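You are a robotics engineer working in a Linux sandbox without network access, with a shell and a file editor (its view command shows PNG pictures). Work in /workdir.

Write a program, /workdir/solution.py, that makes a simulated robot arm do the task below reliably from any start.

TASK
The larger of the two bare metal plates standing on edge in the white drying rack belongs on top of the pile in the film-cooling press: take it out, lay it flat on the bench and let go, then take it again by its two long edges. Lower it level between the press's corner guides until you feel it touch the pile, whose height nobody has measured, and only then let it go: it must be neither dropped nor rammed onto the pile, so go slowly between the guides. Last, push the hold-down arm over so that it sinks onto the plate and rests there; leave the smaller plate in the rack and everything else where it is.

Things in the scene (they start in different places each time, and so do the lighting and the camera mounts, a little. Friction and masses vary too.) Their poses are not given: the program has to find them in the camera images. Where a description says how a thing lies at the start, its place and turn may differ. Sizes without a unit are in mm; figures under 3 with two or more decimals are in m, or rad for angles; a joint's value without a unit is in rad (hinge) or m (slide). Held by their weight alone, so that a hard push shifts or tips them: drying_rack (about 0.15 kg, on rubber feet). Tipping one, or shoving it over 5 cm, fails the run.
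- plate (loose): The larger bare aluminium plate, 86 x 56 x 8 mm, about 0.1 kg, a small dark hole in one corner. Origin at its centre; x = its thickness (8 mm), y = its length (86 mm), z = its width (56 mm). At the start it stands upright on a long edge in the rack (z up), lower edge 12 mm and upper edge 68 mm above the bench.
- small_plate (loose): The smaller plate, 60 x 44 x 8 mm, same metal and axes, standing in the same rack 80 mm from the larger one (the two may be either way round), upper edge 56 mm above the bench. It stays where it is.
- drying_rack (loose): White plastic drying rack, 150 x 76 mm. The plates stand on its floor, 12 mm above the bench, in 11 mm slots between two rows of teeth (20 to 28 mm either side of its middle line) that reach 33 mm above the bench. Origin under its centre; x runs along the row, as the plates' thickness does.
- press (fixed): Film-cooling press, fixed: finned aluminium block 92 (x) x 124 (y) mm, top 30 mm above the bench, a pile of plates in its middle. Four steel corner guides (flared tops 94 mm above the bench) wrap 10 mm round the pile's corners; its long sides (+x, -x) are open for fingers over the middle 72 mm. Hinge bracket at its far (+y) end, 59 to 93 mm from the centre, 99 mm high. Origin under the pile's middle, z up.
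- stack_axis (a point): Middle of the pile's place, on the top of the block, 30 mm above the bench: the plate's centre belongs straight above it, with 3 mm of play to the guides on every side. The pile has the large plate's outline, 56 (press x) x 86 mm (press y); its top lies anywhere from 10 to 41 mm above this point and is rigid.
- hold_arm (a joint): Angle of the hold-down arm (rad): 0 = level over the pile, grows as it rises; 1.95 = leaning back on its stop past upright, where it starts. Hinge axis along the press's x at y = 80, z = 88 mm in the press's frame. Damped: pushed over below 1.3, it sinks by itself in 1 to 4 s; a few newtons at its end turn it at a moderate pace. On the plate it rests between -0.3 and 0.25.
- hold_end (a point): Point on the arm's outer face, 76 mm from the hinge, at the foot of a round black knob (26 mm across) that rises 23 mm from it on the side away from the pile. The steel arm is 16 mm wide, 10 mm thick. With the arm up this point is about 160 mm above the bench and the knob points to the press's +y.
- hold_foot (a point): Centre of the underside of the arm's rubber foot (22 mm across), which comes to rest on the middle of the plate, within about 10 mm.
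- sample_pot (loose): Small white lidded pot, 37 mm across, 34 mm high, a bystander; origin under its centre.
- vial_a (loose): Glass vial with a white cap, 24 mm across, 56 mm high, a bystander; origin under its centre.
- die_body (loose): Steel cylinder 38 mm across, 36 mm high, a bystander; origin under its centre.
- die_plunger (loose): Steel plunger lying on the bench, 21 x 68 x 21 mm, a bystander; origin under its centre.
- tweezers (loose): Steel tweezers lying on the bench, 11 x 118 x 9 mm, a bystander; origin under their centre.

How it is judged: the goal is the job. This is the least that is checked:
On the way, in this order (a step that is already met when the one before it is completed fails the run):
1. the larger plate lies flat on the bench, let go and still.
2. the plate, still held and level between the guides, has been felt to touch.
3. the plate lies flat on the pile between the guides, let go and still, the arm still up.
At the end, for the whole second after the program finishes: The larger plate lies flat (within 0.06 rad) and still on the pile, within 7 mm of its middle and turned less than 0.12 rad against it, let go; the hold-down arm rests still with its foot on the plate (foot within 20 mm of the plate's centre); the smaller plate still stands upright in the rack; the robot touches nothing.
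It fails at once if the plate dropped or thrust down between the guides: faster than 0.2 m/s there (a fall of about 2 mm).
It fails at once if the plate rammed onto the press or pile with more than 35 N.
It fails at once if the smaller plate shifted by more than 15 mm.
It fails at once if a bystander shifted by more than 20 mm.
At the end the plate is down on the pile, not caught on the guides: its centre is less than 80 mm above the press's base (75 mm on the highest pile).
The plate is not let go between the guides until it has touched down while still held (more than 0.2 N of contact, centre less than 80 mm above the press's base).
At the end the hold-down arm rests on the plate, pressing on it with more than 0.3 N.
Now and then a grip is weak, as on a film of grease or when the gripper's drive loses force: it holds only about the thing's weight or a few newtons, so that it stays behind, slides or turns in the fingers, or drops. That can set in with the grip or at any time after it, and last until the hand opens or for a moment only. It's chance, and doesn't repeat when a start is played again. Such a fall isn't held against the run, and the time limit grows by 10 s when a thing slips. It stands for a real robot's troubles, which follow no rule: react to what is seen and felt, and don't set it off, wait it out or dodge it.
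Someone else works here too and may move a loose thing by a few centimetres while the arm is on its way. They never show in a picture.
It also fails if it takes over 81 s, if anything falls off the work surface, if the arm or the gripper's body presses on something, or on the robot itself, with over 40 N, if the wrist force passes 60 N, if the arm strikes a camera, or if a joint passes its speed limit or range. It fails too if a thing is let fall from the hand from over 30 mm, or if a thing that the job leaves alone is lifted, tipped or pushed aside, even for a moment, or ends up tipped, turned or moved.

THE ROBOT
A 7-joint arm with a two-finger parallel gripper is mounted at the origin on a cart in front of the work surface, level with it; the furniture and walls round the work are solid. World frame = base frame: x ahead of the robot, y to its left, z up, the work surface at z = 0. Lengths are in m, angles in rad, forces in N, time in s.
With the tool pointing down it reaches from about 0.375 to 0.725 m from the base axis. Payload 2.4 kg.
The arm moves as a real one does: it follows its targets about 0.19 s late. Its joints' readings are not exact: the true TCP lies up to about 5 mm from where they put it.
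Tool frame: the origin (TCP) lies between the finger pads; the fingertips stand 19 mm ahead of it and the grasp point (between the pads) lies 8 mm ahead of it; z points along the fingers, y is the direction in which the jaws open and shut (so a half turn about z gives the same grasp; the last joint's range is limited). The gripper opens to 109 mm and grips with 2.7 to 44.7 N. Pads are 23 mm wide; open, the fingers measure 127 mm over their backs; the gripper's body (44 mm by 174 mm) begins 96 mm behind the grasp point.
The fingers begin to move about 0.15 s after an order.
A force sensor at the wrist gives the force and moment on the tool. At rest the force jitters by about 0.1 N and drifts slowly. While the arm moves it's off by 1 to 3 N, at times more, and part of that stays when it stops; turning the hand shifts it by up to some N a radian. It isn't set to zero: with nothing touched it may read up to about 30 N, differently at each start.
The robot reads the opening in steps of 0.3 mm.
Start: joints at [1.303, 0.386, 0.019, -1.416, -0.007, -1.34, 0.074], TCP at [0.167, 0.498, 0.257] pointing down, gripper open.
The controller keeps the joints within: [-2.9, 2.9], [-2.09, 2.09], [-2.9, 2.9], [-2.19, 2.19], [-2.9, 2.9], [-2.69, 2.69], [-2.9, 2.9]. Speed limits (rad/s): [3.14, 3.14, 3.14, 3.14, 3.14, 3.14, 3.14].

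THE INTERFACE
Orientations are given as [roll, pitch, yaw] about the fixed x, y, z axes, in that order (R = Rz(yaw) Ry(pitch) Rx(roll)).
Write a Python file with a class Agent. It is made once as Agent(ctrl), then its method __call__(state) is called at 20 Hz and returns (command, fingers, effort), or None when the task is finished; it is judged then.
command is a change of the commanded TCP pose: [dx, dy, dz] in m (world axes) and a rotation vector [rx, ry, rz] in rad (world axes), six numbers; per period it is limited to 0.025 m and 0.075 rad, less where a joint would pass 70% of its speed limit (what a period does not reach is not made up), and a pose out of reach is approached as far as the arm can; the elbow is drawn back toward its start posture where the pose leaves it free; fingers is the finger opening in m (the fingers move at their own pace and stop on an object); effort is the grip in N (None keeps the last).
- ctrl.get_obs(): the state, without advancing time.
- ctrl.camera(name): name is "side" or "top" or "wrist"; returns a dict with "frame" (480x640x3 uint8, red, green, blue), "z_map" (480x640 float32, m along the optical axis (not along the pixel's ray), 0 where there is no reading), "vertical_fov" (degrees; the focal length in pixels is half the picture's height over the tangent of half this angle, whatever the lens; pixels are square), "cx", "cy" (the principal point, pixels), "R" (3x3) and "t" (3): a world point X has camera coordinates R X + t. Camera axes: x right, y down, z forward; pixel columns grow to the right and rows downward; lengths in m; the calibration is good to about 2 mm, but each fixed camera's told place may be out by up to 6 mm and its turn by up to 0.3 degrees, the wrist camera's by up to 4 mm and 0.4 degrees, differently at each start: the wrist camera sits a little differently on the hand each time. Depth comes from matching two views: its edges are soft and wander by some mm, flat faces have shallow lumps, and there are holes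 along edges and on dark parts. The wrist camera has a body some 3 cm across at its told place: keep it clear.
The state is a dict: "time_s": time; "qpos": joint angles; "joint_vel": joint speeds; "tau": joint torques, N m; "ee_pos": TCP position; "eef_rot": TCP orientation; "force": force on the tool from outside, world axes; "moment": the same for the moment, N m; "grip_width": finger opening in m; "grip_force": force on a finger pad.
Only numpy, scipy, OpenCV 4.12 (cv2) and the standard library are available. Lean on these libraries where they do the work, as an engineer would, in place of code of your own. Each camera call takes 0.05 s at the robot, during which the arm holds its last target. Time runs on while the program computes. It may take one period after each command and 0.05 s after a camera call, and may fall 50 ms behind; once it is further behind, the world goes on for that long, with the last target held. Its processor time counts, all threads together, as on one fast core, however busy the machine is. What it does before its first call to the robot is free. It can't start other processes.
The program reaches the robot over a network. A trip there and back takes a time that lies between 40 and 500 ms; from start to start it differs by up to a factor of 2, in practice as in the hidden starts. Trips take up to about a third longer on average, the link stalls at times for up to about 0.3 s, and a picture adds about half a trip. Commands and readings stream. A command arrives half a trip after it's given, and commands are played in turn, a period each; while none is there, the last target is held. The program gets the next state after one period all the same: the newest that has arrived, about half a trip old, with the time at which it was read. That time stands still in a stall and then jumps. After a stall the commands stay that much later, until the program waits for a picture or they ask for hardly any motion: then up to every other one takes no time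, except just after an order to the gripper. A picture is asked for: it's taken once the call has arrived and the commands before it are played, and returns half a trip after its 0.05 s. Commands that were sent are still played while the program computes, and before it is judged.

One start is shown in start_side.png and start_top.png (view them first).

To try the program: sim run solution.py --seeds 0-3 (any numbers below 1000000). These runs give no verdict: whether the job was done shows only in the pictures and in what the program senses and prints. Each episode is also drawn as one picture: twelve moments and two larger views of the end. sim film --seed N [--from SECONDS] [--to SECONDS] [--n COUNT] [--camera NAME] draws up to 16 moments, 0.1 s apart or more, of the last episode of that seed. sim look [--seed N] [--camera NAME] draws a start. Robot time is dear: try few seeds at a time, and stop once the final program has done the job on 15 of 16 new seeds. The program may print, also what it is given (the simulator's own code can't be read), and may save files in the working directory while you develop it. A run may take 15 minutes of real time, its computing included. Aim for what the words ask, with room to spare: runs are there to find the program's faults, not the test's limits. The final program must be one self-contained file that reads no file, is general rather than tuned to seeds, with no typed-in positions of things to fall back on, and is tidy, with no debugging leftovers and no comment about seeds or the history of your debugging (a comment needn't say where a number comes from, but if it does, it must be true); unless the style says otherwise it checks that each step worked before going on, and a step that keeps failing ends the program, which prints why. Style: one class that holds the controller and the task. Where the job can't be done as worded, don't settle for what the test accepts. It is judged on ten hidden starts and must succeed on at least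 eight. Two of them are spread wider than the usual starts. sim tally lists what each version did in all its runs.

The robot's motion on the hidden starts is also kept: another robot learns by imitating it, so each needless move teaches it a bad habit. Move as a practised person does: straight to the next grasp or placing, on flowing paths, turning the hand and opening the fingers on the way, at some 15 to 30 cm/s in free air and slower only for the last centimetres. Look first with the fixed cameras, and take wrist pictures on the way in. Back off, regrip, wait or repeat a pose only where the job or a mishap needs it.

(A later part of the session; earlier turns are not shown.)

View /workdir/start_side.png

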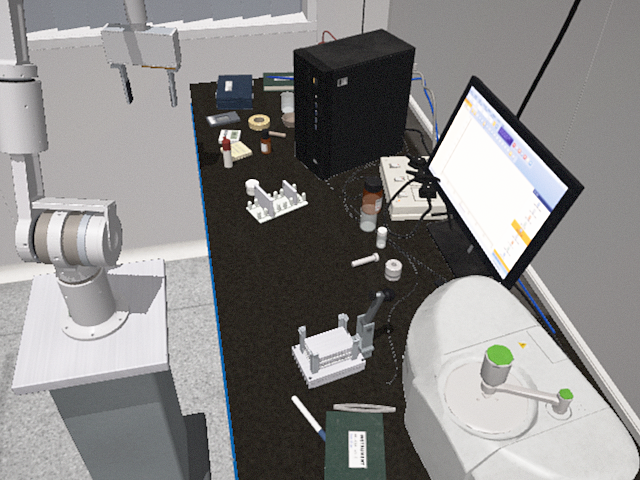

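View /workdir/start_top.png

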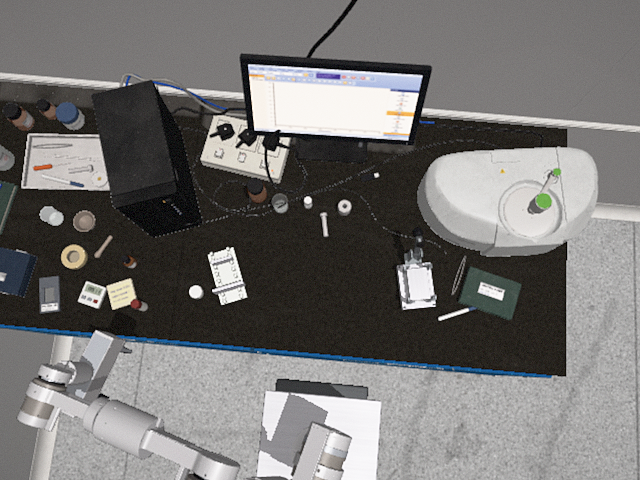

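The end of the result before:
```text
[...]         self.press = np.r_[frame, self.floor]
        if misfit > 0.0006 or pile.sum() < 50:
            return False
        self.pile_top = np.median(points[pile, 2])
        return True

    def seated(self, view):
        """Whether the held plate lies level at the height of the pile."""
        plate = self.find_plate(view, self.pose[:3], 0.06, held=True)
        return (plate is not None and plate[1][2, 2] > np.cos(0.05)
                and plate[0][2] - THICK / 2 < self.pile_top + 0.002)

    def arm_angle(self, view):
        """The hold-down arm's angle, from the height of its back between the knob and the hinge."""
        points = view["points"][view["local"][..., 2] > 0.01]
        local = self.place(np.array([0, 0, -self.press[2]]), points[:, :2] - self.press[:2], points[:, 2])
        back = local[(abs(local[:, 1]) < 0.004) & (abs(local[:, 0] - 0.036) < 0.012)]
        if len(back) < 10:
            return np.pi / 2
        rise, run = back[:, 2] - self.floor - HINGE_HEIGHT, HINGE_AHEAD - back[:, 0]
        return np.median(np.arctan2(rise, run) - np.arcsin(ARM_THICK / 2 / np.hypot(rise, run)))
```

```bash
cd /workdir; sim run solution.py --seeds 100-107
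```

```text
seed 100: ran (24.92 s, 0.21 s of it while the program computed)
  peaks (forces smoothed over 0.04 s; joint_speed as a share of its limit): {'wrist_N': 12.04, 'joint_speed': 0.36}
  printed:
    Done: the plate is on the pile and the hold-down arm rests on it.
seed 101: ran (26.18 s, 0.12 s of it while the program computed)
  peaks (forces smoothed over 0.04 s; joint_speed as a share of its limit): {'wrist_N': 16.77, 'joint_speed': 0.4}
  printed:
    Done: the plate is on the pile and the hold-down arm rests on it.
seed 102: ran (25.88 s, 0.21 s of it while the program computed)
  peaks (forces smoothed over 0.04 s; joint_speed as a share of its limit): {'wrist_N': 9.95, 'joint_speed': 0.47}
  printed:
    Done: the plate is on the pile and the hold-down arm rests on it.
seed 103: ran (25.38 s, 0.28 s of it while the program computed)
  peaks (forces smoothed over 0.04 s; joint_speed as a share of its limit): {'wrist_N': 10.07, 'joint_speed': 0.39}
  printed:
    Done: the plate is on the pile and the hold-down arm rests on it.
seed 104: ran (26.22 s, 0.33 s of it while the program computed)
  peaks (forces smoothed over 0.04 s; joint_speed as a share of its limit): {'wrist_N': 7.54, 'joint_speed': 0.49}
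  printed:
    Done: the plate is on the pile and the hold-down arm rests on it.
seed 105: ran (26.61 s, 0.29 s of it while the program computed)
  peaks (forces smoothed over 0.04 s; joint_speed as a share of its limit): {'wrist_N': 10.78, 'joint_speed': 0.35}
  printed:
    Done: the plate is on the pile and the hold-down arm rests on it.
seed 106: ran (27.31 s, 0.28 s of it while the program computed)
  peaks (forces smoothed over 0.04 s; joint_speed as a share of its limit): {'wrist_N': 13.12, 'joint_speed': 0.3}
  printed:
    Done: the plate is on the pile and the hold-down arm rests on it.
seed 107: ran (25.73 s, 0.25 s of it while the program computed)
  peaks (forces smoothed over 0.04 s; joint_speed as a share of its limit): {'wrist_N': 8.73, 'joint_speed': 0.35}
  printed:
    Done: the plate is on the pile and the hold-down arm rests on it.
seed 100 drawn, picture: /workdir/pics/film_39_100.png
seed 101 drawn, picture: /workdir/pics/film_39_101.png
seed 102 drawn, picture: /workdir/pics/film_39_102.png
seed 103 drawn, picture: /workdir/pics/film_39_103.png
seed 104 drawn, picture: /workdir/pics/film_39_104.png
seed 105 drawn, picture: /workdir/pics/film_39_105.png
seed 106 drawn, picture: /workdir/pics/film_39_106.png
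seed 107 drawn, picture: /workdir/pics/film_39_107.png
8 run
```

```bash
cd /workdir; sim run solution.py --seeds 108-115; python3 -c "
import cv2,glob,numpy as np
for k,rg in enumerate((range(100,108),range(108,116))):
  r=[]
  for s in rg:
    im=cv2.imread(glob.glob('pics/film_*_%d.png'%s)[-1]); a=im[675+110:675+370,210:390]; b=im[675+150:675+330,600+130:600+420]
    t=np.hstack([cv2.resize(a,(270,390)),cv2.resize(b,(628,390))]); cv2.putText(t,str(s),(5,25),0,.8,(0,255,255),2); r.append(t)
  cv2.imwrite('e%d.png'%k,np.vstack([np.hstack(r[i:i+2]) for i in range(0,8,2)]))"
```

View /workdir/e0.png

View /workdir/e1.png

```text
seed 108: ran (27.05 s, 0.24 s of it while the program computed)
  peaks (forces smoothed over 0.04 s; joint_speed as a share of its limit): {'wrist_N': 8.24, 'joint_speed': 0.33}
  printed:
    Done: the plate is on the pile and the hold-down arm rests on it.
seed 109: ran (25.57 s, 0.34 s of it while the program computed)
  peaks (forces smoothed over 0.04 s; joint_speed as a share of its limit): {'wrist_N': 12.04, 'joint_speed': 0.51}
  printed:
    Done: the plate is on the pile and the hold-down arm rests on it.
seed 110: ran (26.59 s, 0.38 s of it while the program computed)
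  peaks (forces smoothed over 0.04 s; joint_speed as a share of its limit): {'wrist_N': 8.9, 'joint_speed': 0.36}
  printed:
    Done: the plate is on the pile and the hold-down arm rests on it.
seed 111: ran (26.27 s, 0.34 s of it while the program computed)
  peaks (forces smoothed over 0.04 s; joint_speed as a share of its limit): {'wrist_N': 7.81, 'joint_speed': 0.39}
  printed:
    Done: the plate is on the pile and the hold-down arm rests on it.
seed 112: ran (26.48 s, 0.35 s of it while the program computed)
  peaks (forces smoothed over 0.04 s; joint_speed as a share of its limit): {'wrist_N': 10.31, 'joint_speed': 0.45}
  printed:
    Done: the plate is on the pile and the hold-down arm rests on it.
seed 113: ran (25.09 s, 0.35 s of it while the program computed)
  peaks (forces smoothed over 0.04 s; joint_speed as a share of its limit): {'wrist_N': 11.96, 'joint_speed': 0.44}
  printed:
    Done: the plate is on the pile and the hold-down arm rests on it.
seed 114: ran (29.08 s, 0.3 s of it while the program computed)
  peaks (forces smoothed over 0.04 s; joint_speed as a share of its limit): {'wrist_N': 9.38, 'joint_speed': 0.43}
  printed:
    The plate has slipped out of the fingers.
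    Done: the plate is on the pile and the hold-down arm rests on it.
seed 115: ran (27.85 s, 0.27 s of it while the program computed)
  peaks (forces smoothed over 0.04 s; joint_speed as a share of its limit): {'wrist_N': 7.18, 'joint_speed': 0.33}
  printed:
    Done: the plate is on the pile and the hold-down arm rests on it.
seed 108 drawn, picture: /workdir/pics/film_47_108.png
seed 109 drawn, picture: /workdir/pics/film_47_109.png
seed 110 drawn, picture: /workdir/pics/film_47_110.png
seed 111 drawn, picture: /workdir/pics/film_47_111.png
seed 112 drawn, picture: /workdir/pics/film_47_112.png
seed 113 drawn, picture: /workdir/pics/film_47_113.png
seed 114 drawn, picture: /workdir/pics/film_47_114.png
seed 115 drawn, picture: /workdir/pics/film_47_115.png
8 run
```

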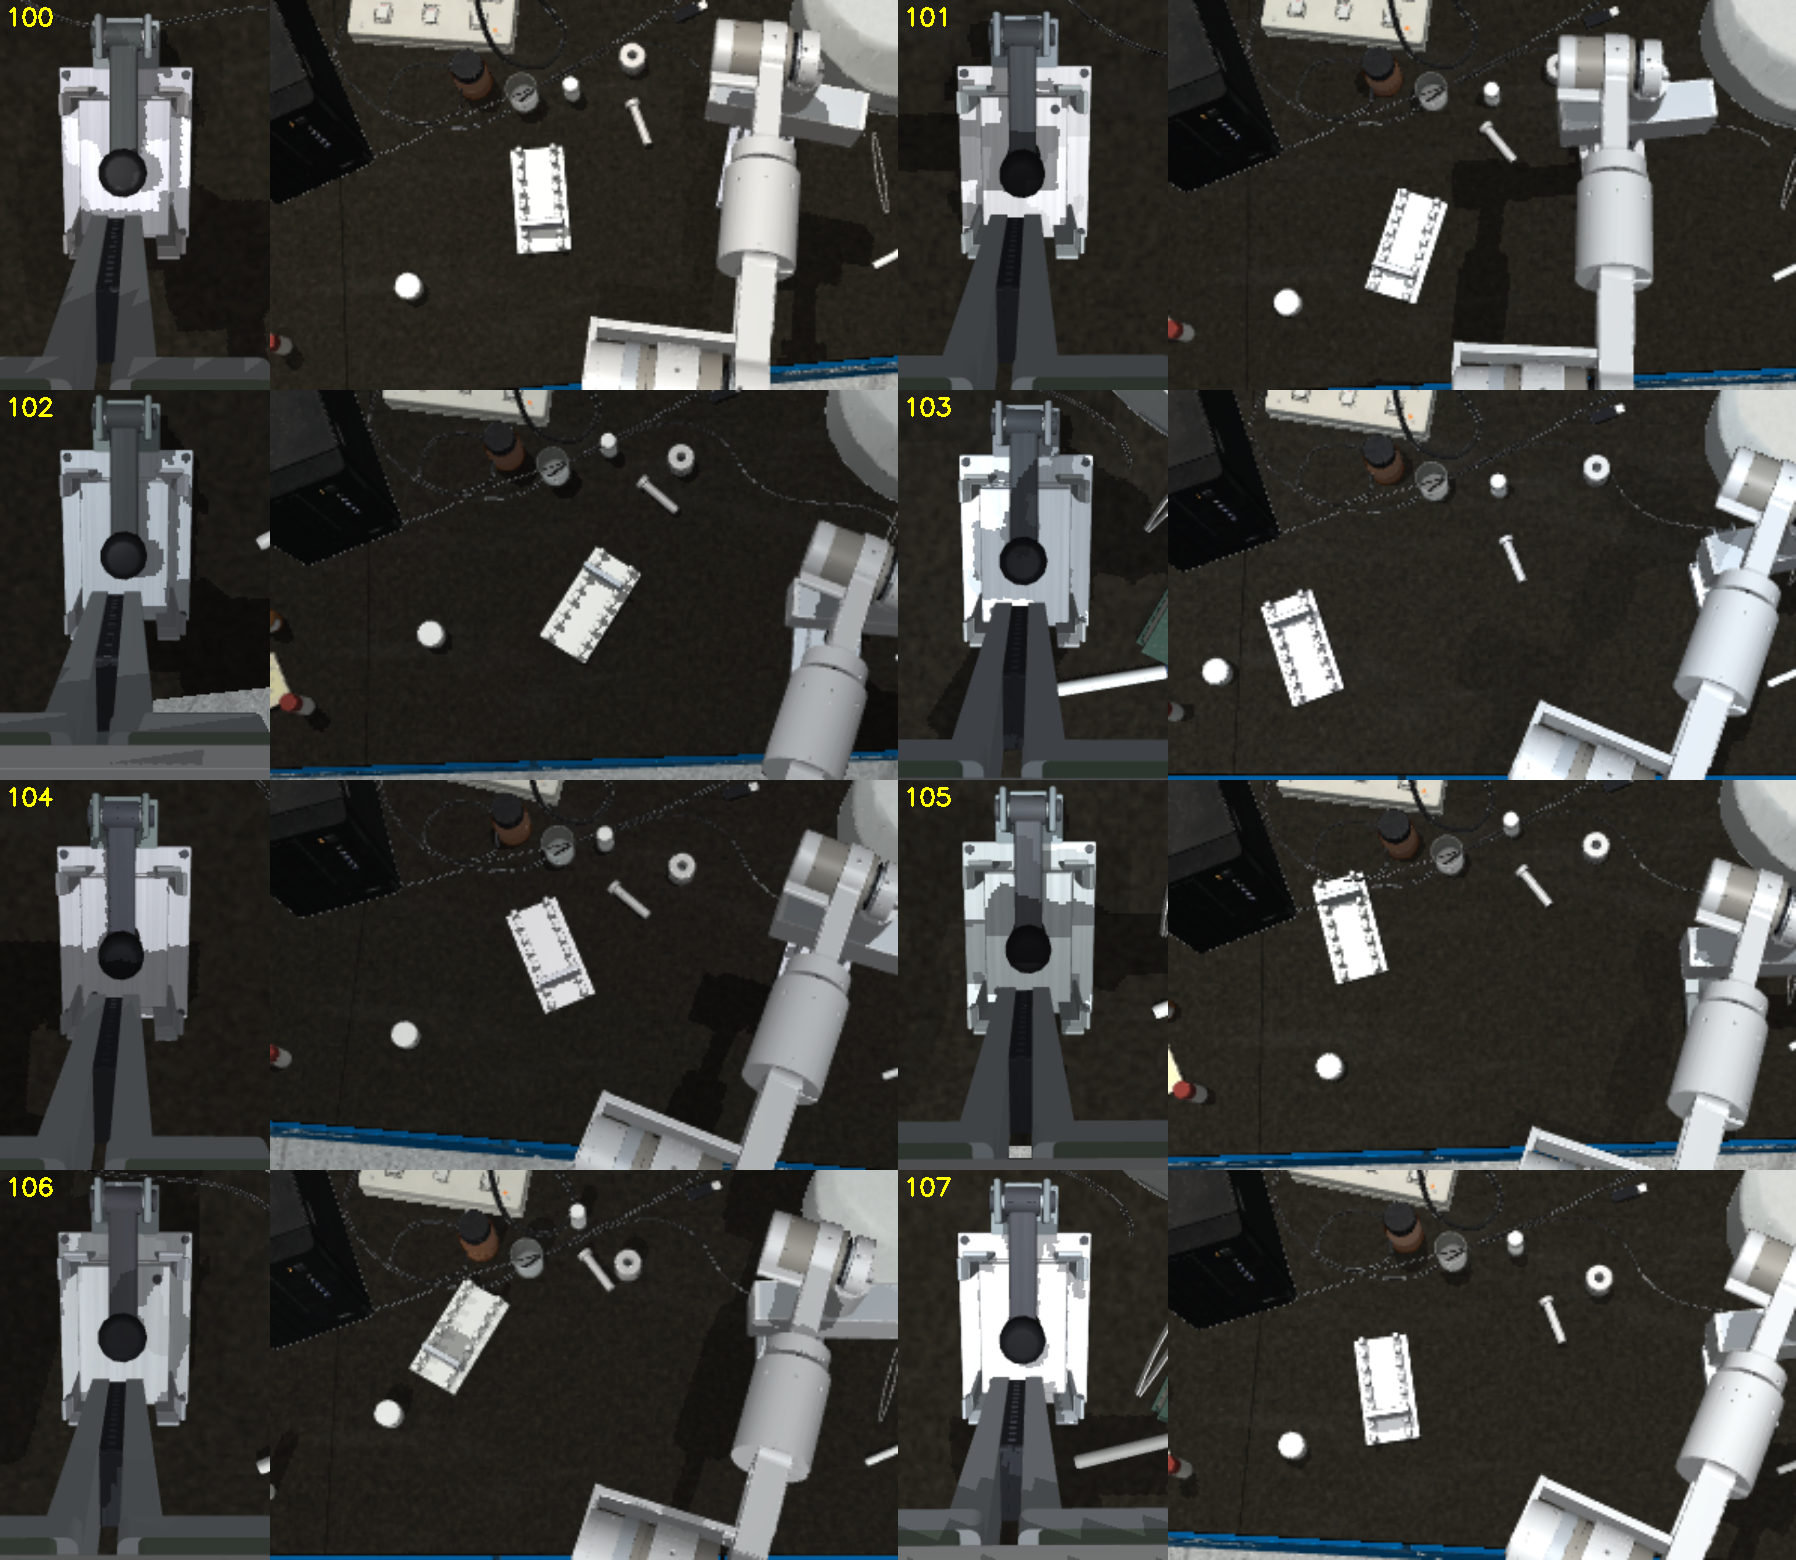

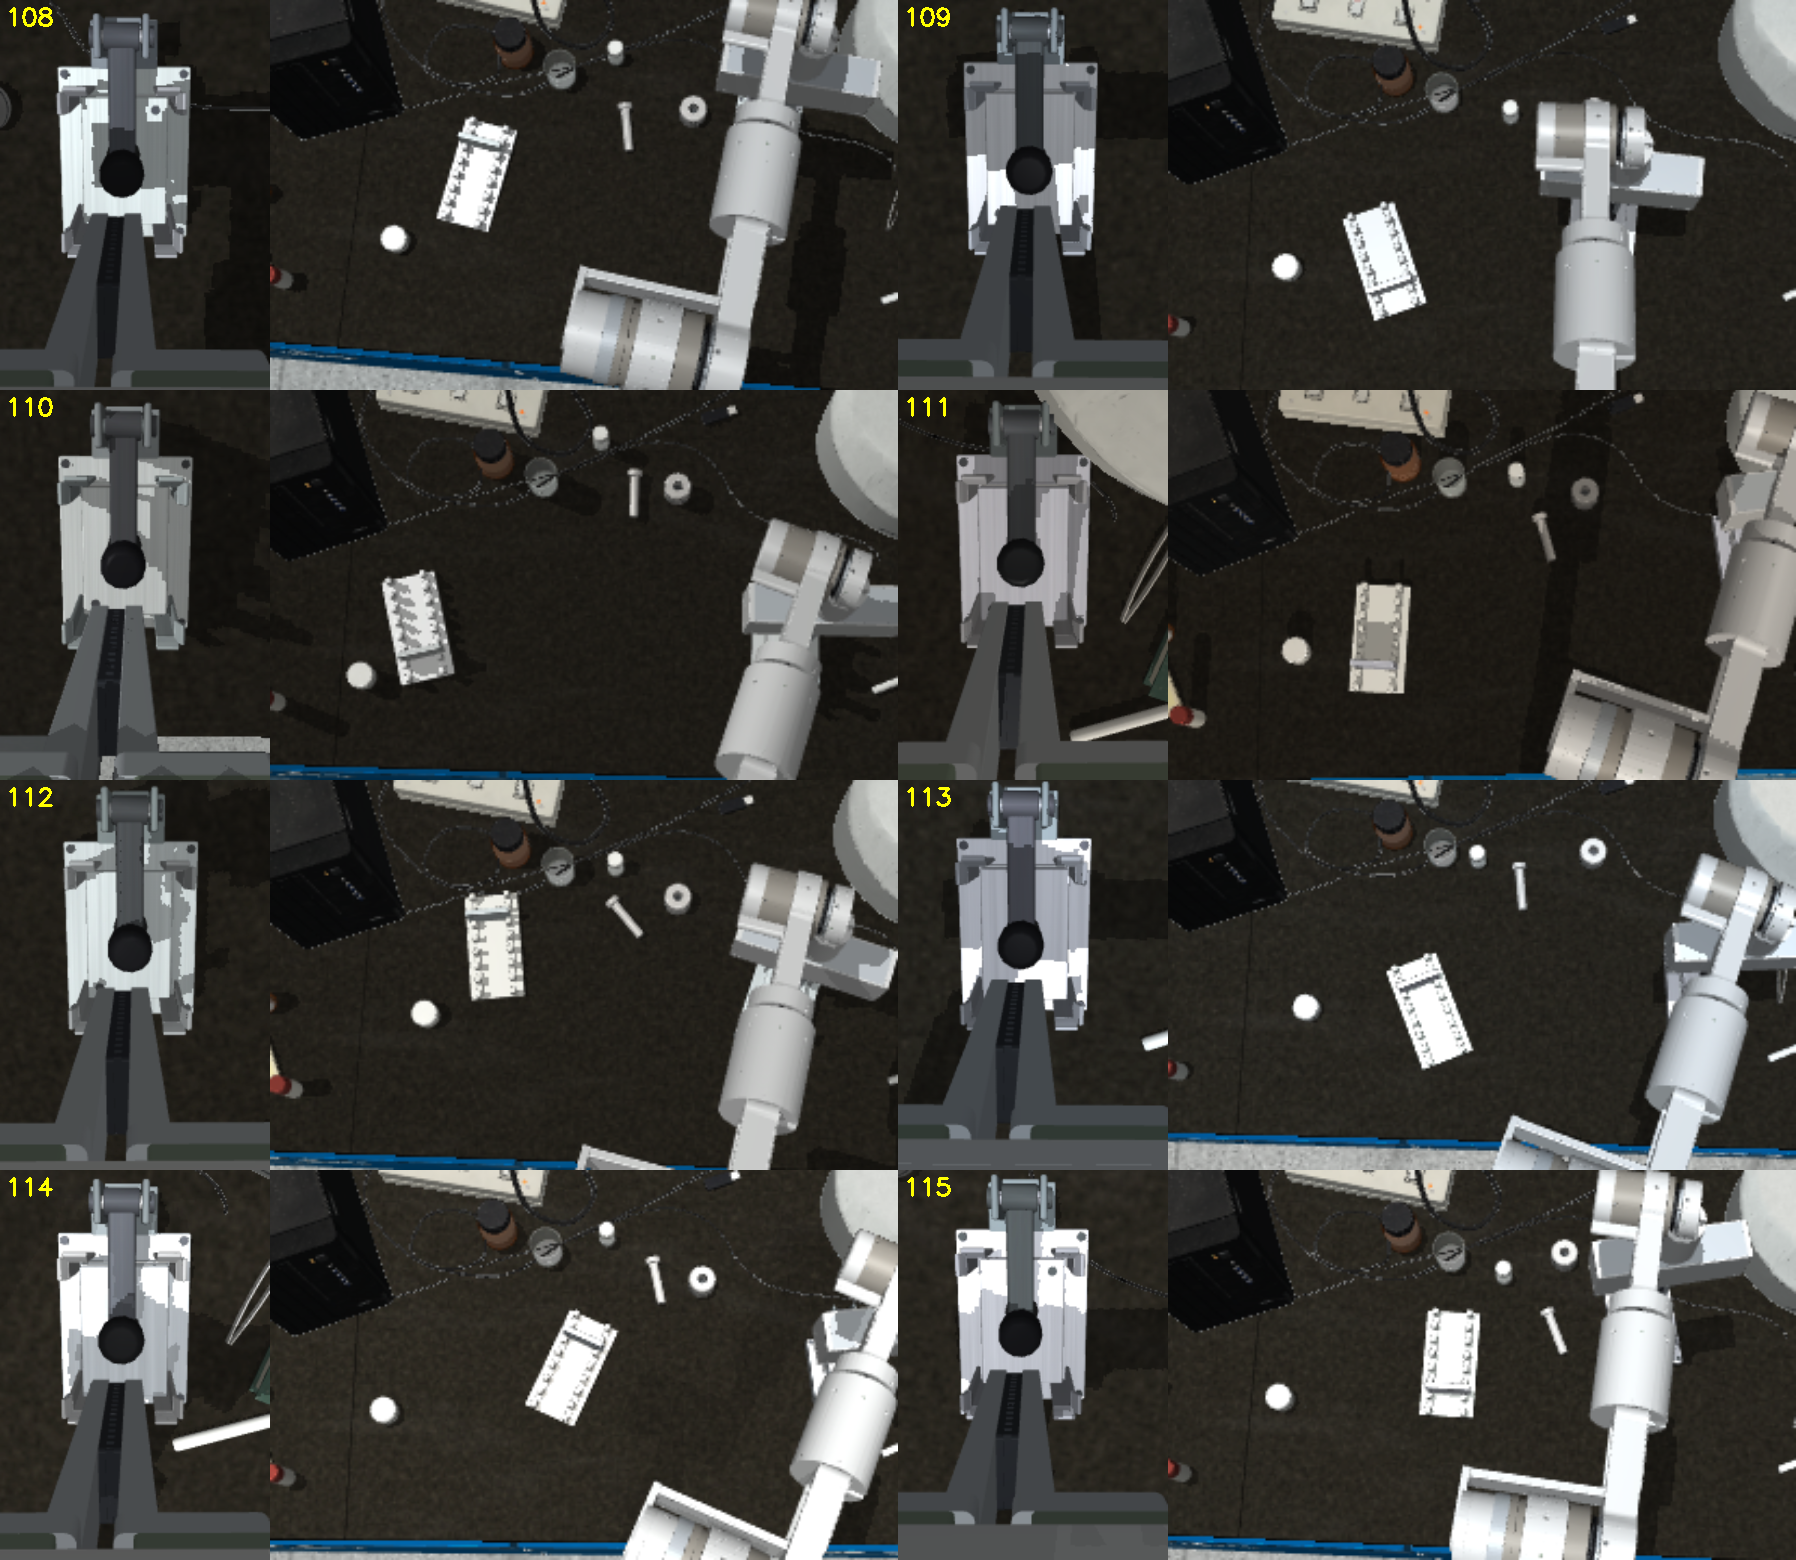

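```bash
cd /workdir; for s in $(seq 100 115); do sim look --seed $s --camera top; done > lk.txt; python3 -c "
import cv2,glob,numpy as np
fs=[l.split()[-1] for l in open('lk.txt')]; r=[]
for s,f in zip(range(100,116),fs):
    b=cv2.imread(glob.glob('pics/film_*_%d.png'%s)[-1],0)[675:1125,600:1200]; a=cv2.resize(cv2.imread(f,0),(600,450),interpolation=cv2.INTER_AREA)
    t=cv2.resize(np.dstack([a,b,b])[135:315,150:470],None,fx=1.5,fy=1.5); cv2.putText(t,str(s),(5,20),0,.6,(0,0,255),2); r.append(t)
cv2.imwrite('m.png',np.vstack([np.hstack(r[i:i+4]) for i in range(0,16,4)]))"; sim film --seed 114 --from 3 --to 19 --n 16 | tee f.txt; cp $(awk '{print $NF}' f.txt) m2.png; sim tally | tail -8; grep -n -i -E "seed|note\(|open\(" solution.py
```

View /workdir/m.png

View /workdir/m2.png

```text
picture: /workdir/pics/part_3_114.png
version 4, dev.py: 10 runs, on seeds 0-2,5-6,23-24,28,33; peak wrist force 15 N, highest fall 2 mm, largest shift of a thing to be left alone 2 mm
version 5, fa.py: 2 runs, on seeds 10; peak wrist force 8 N, highest fall 24 mm, largest shift of a thing to be left alone 2 mm
version 6, fb.py: 1 runs, on seeds 12; peak wrist force 7 N, highest fall 56 mm, largest shift of a thing to be left alone 0 mm
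version 7, fc.py: 1 runs, on seeds 13; peak wrist force 20 N, highest fall 34 mm, largest shift of a thing to be left alone 2 mm
version 8, fd.py: 1 runs, on seeds 14; peak wrist force 10 N, highest fall 14 mm, largest shift of a thing to be left alone 1 mm
version 9, dev.py: 4 runs, on seeds 15-18; peak wrist force 12 N, highest fall 0 mm, largest shift of a thing to be left alone 1 mm
version 10, fe.py: 2 runs, on seeds 17,20; peak wrist force 10 N, highest fall 0 mm, largest shift of a thing to be left alone 0 mm
version 11, solution.py as it stands: 16 runs, on seeds 100-115; peak wrist force 17 N, highest fall 0 mm, largest shift of a thing to be left alone 1 mm
748:            seed = some[((gaps < 0.002) & (n[some] @ n[some].T > 0.93)).sum(0).argmax()]
749:            origin, normal = p[seed], n[seed]
```

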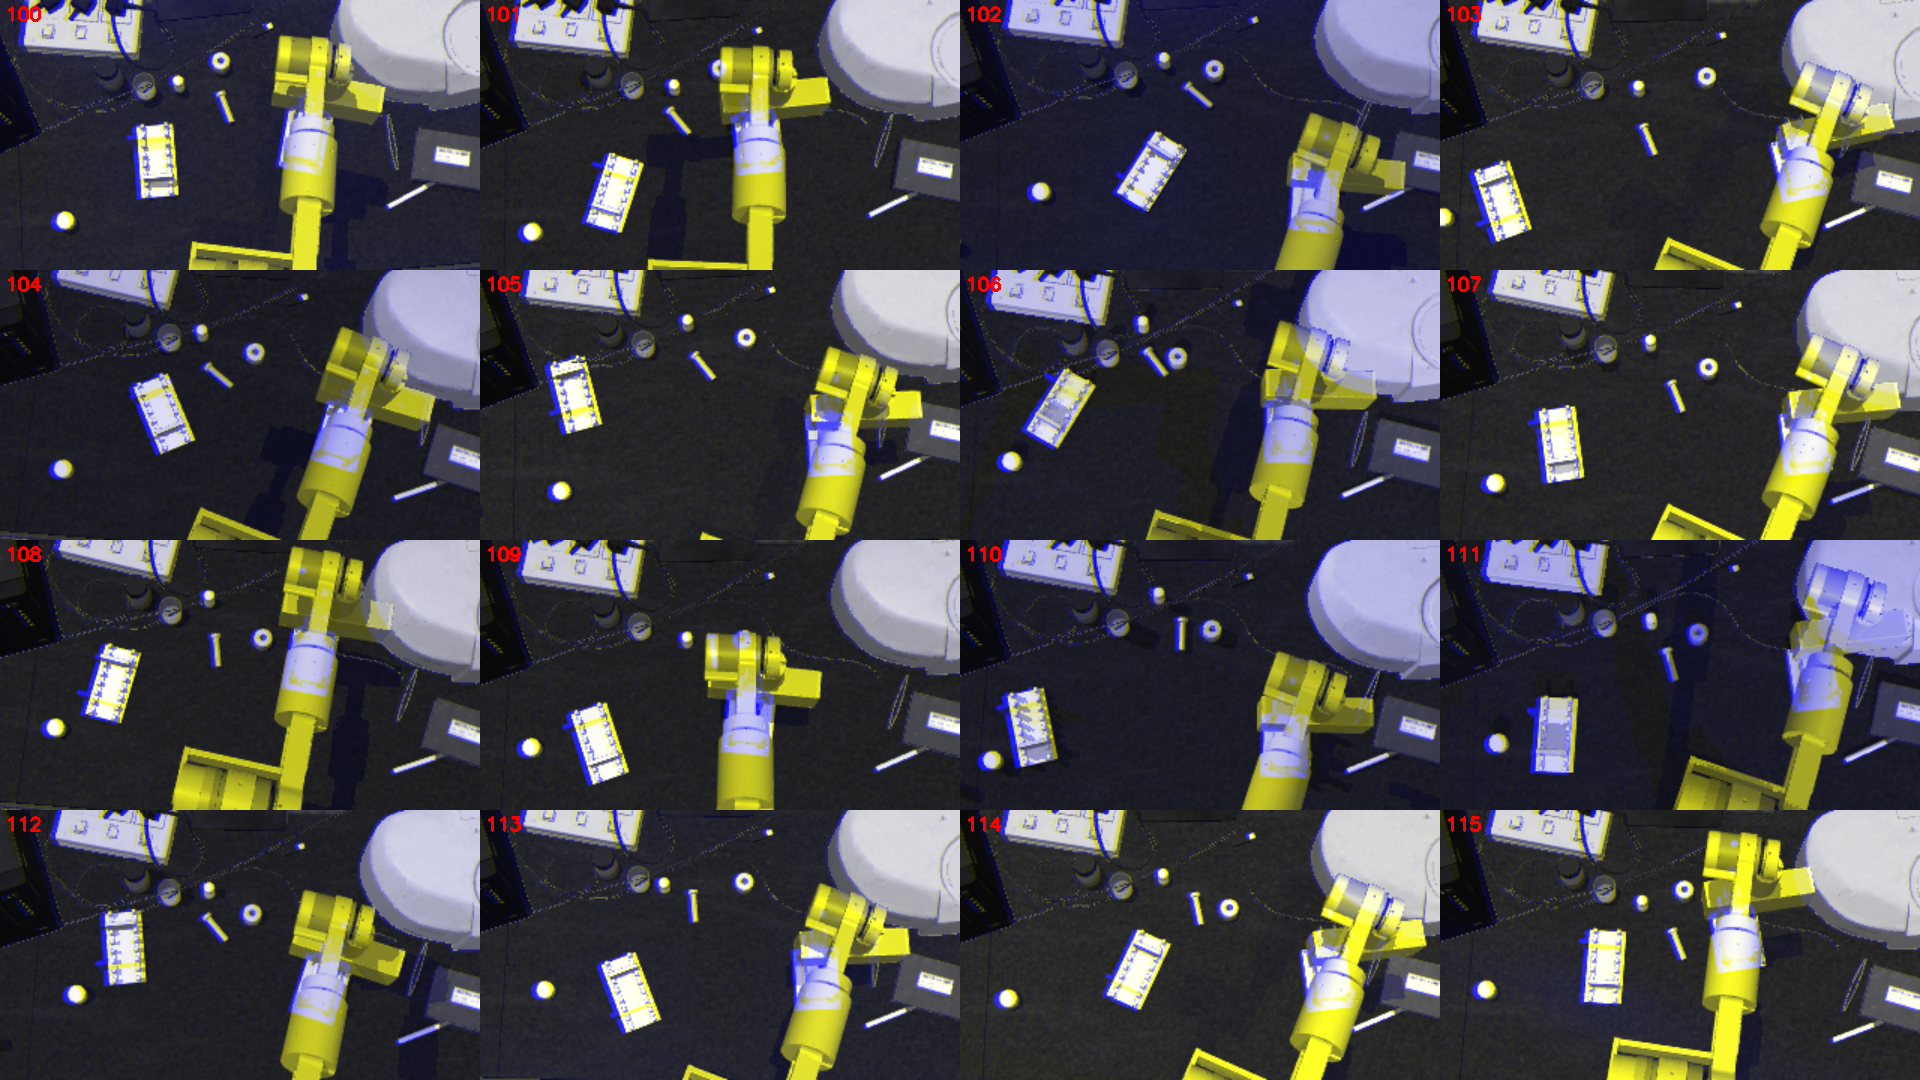

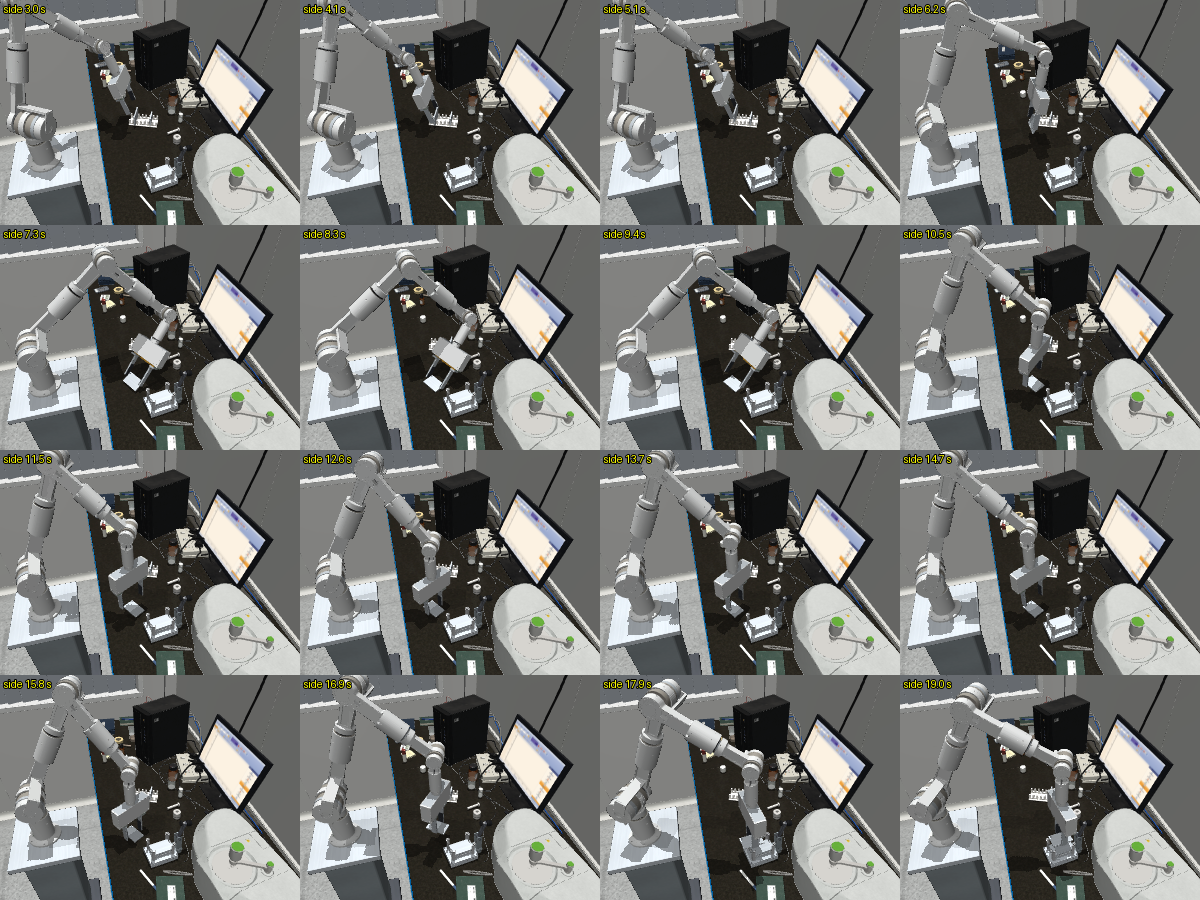

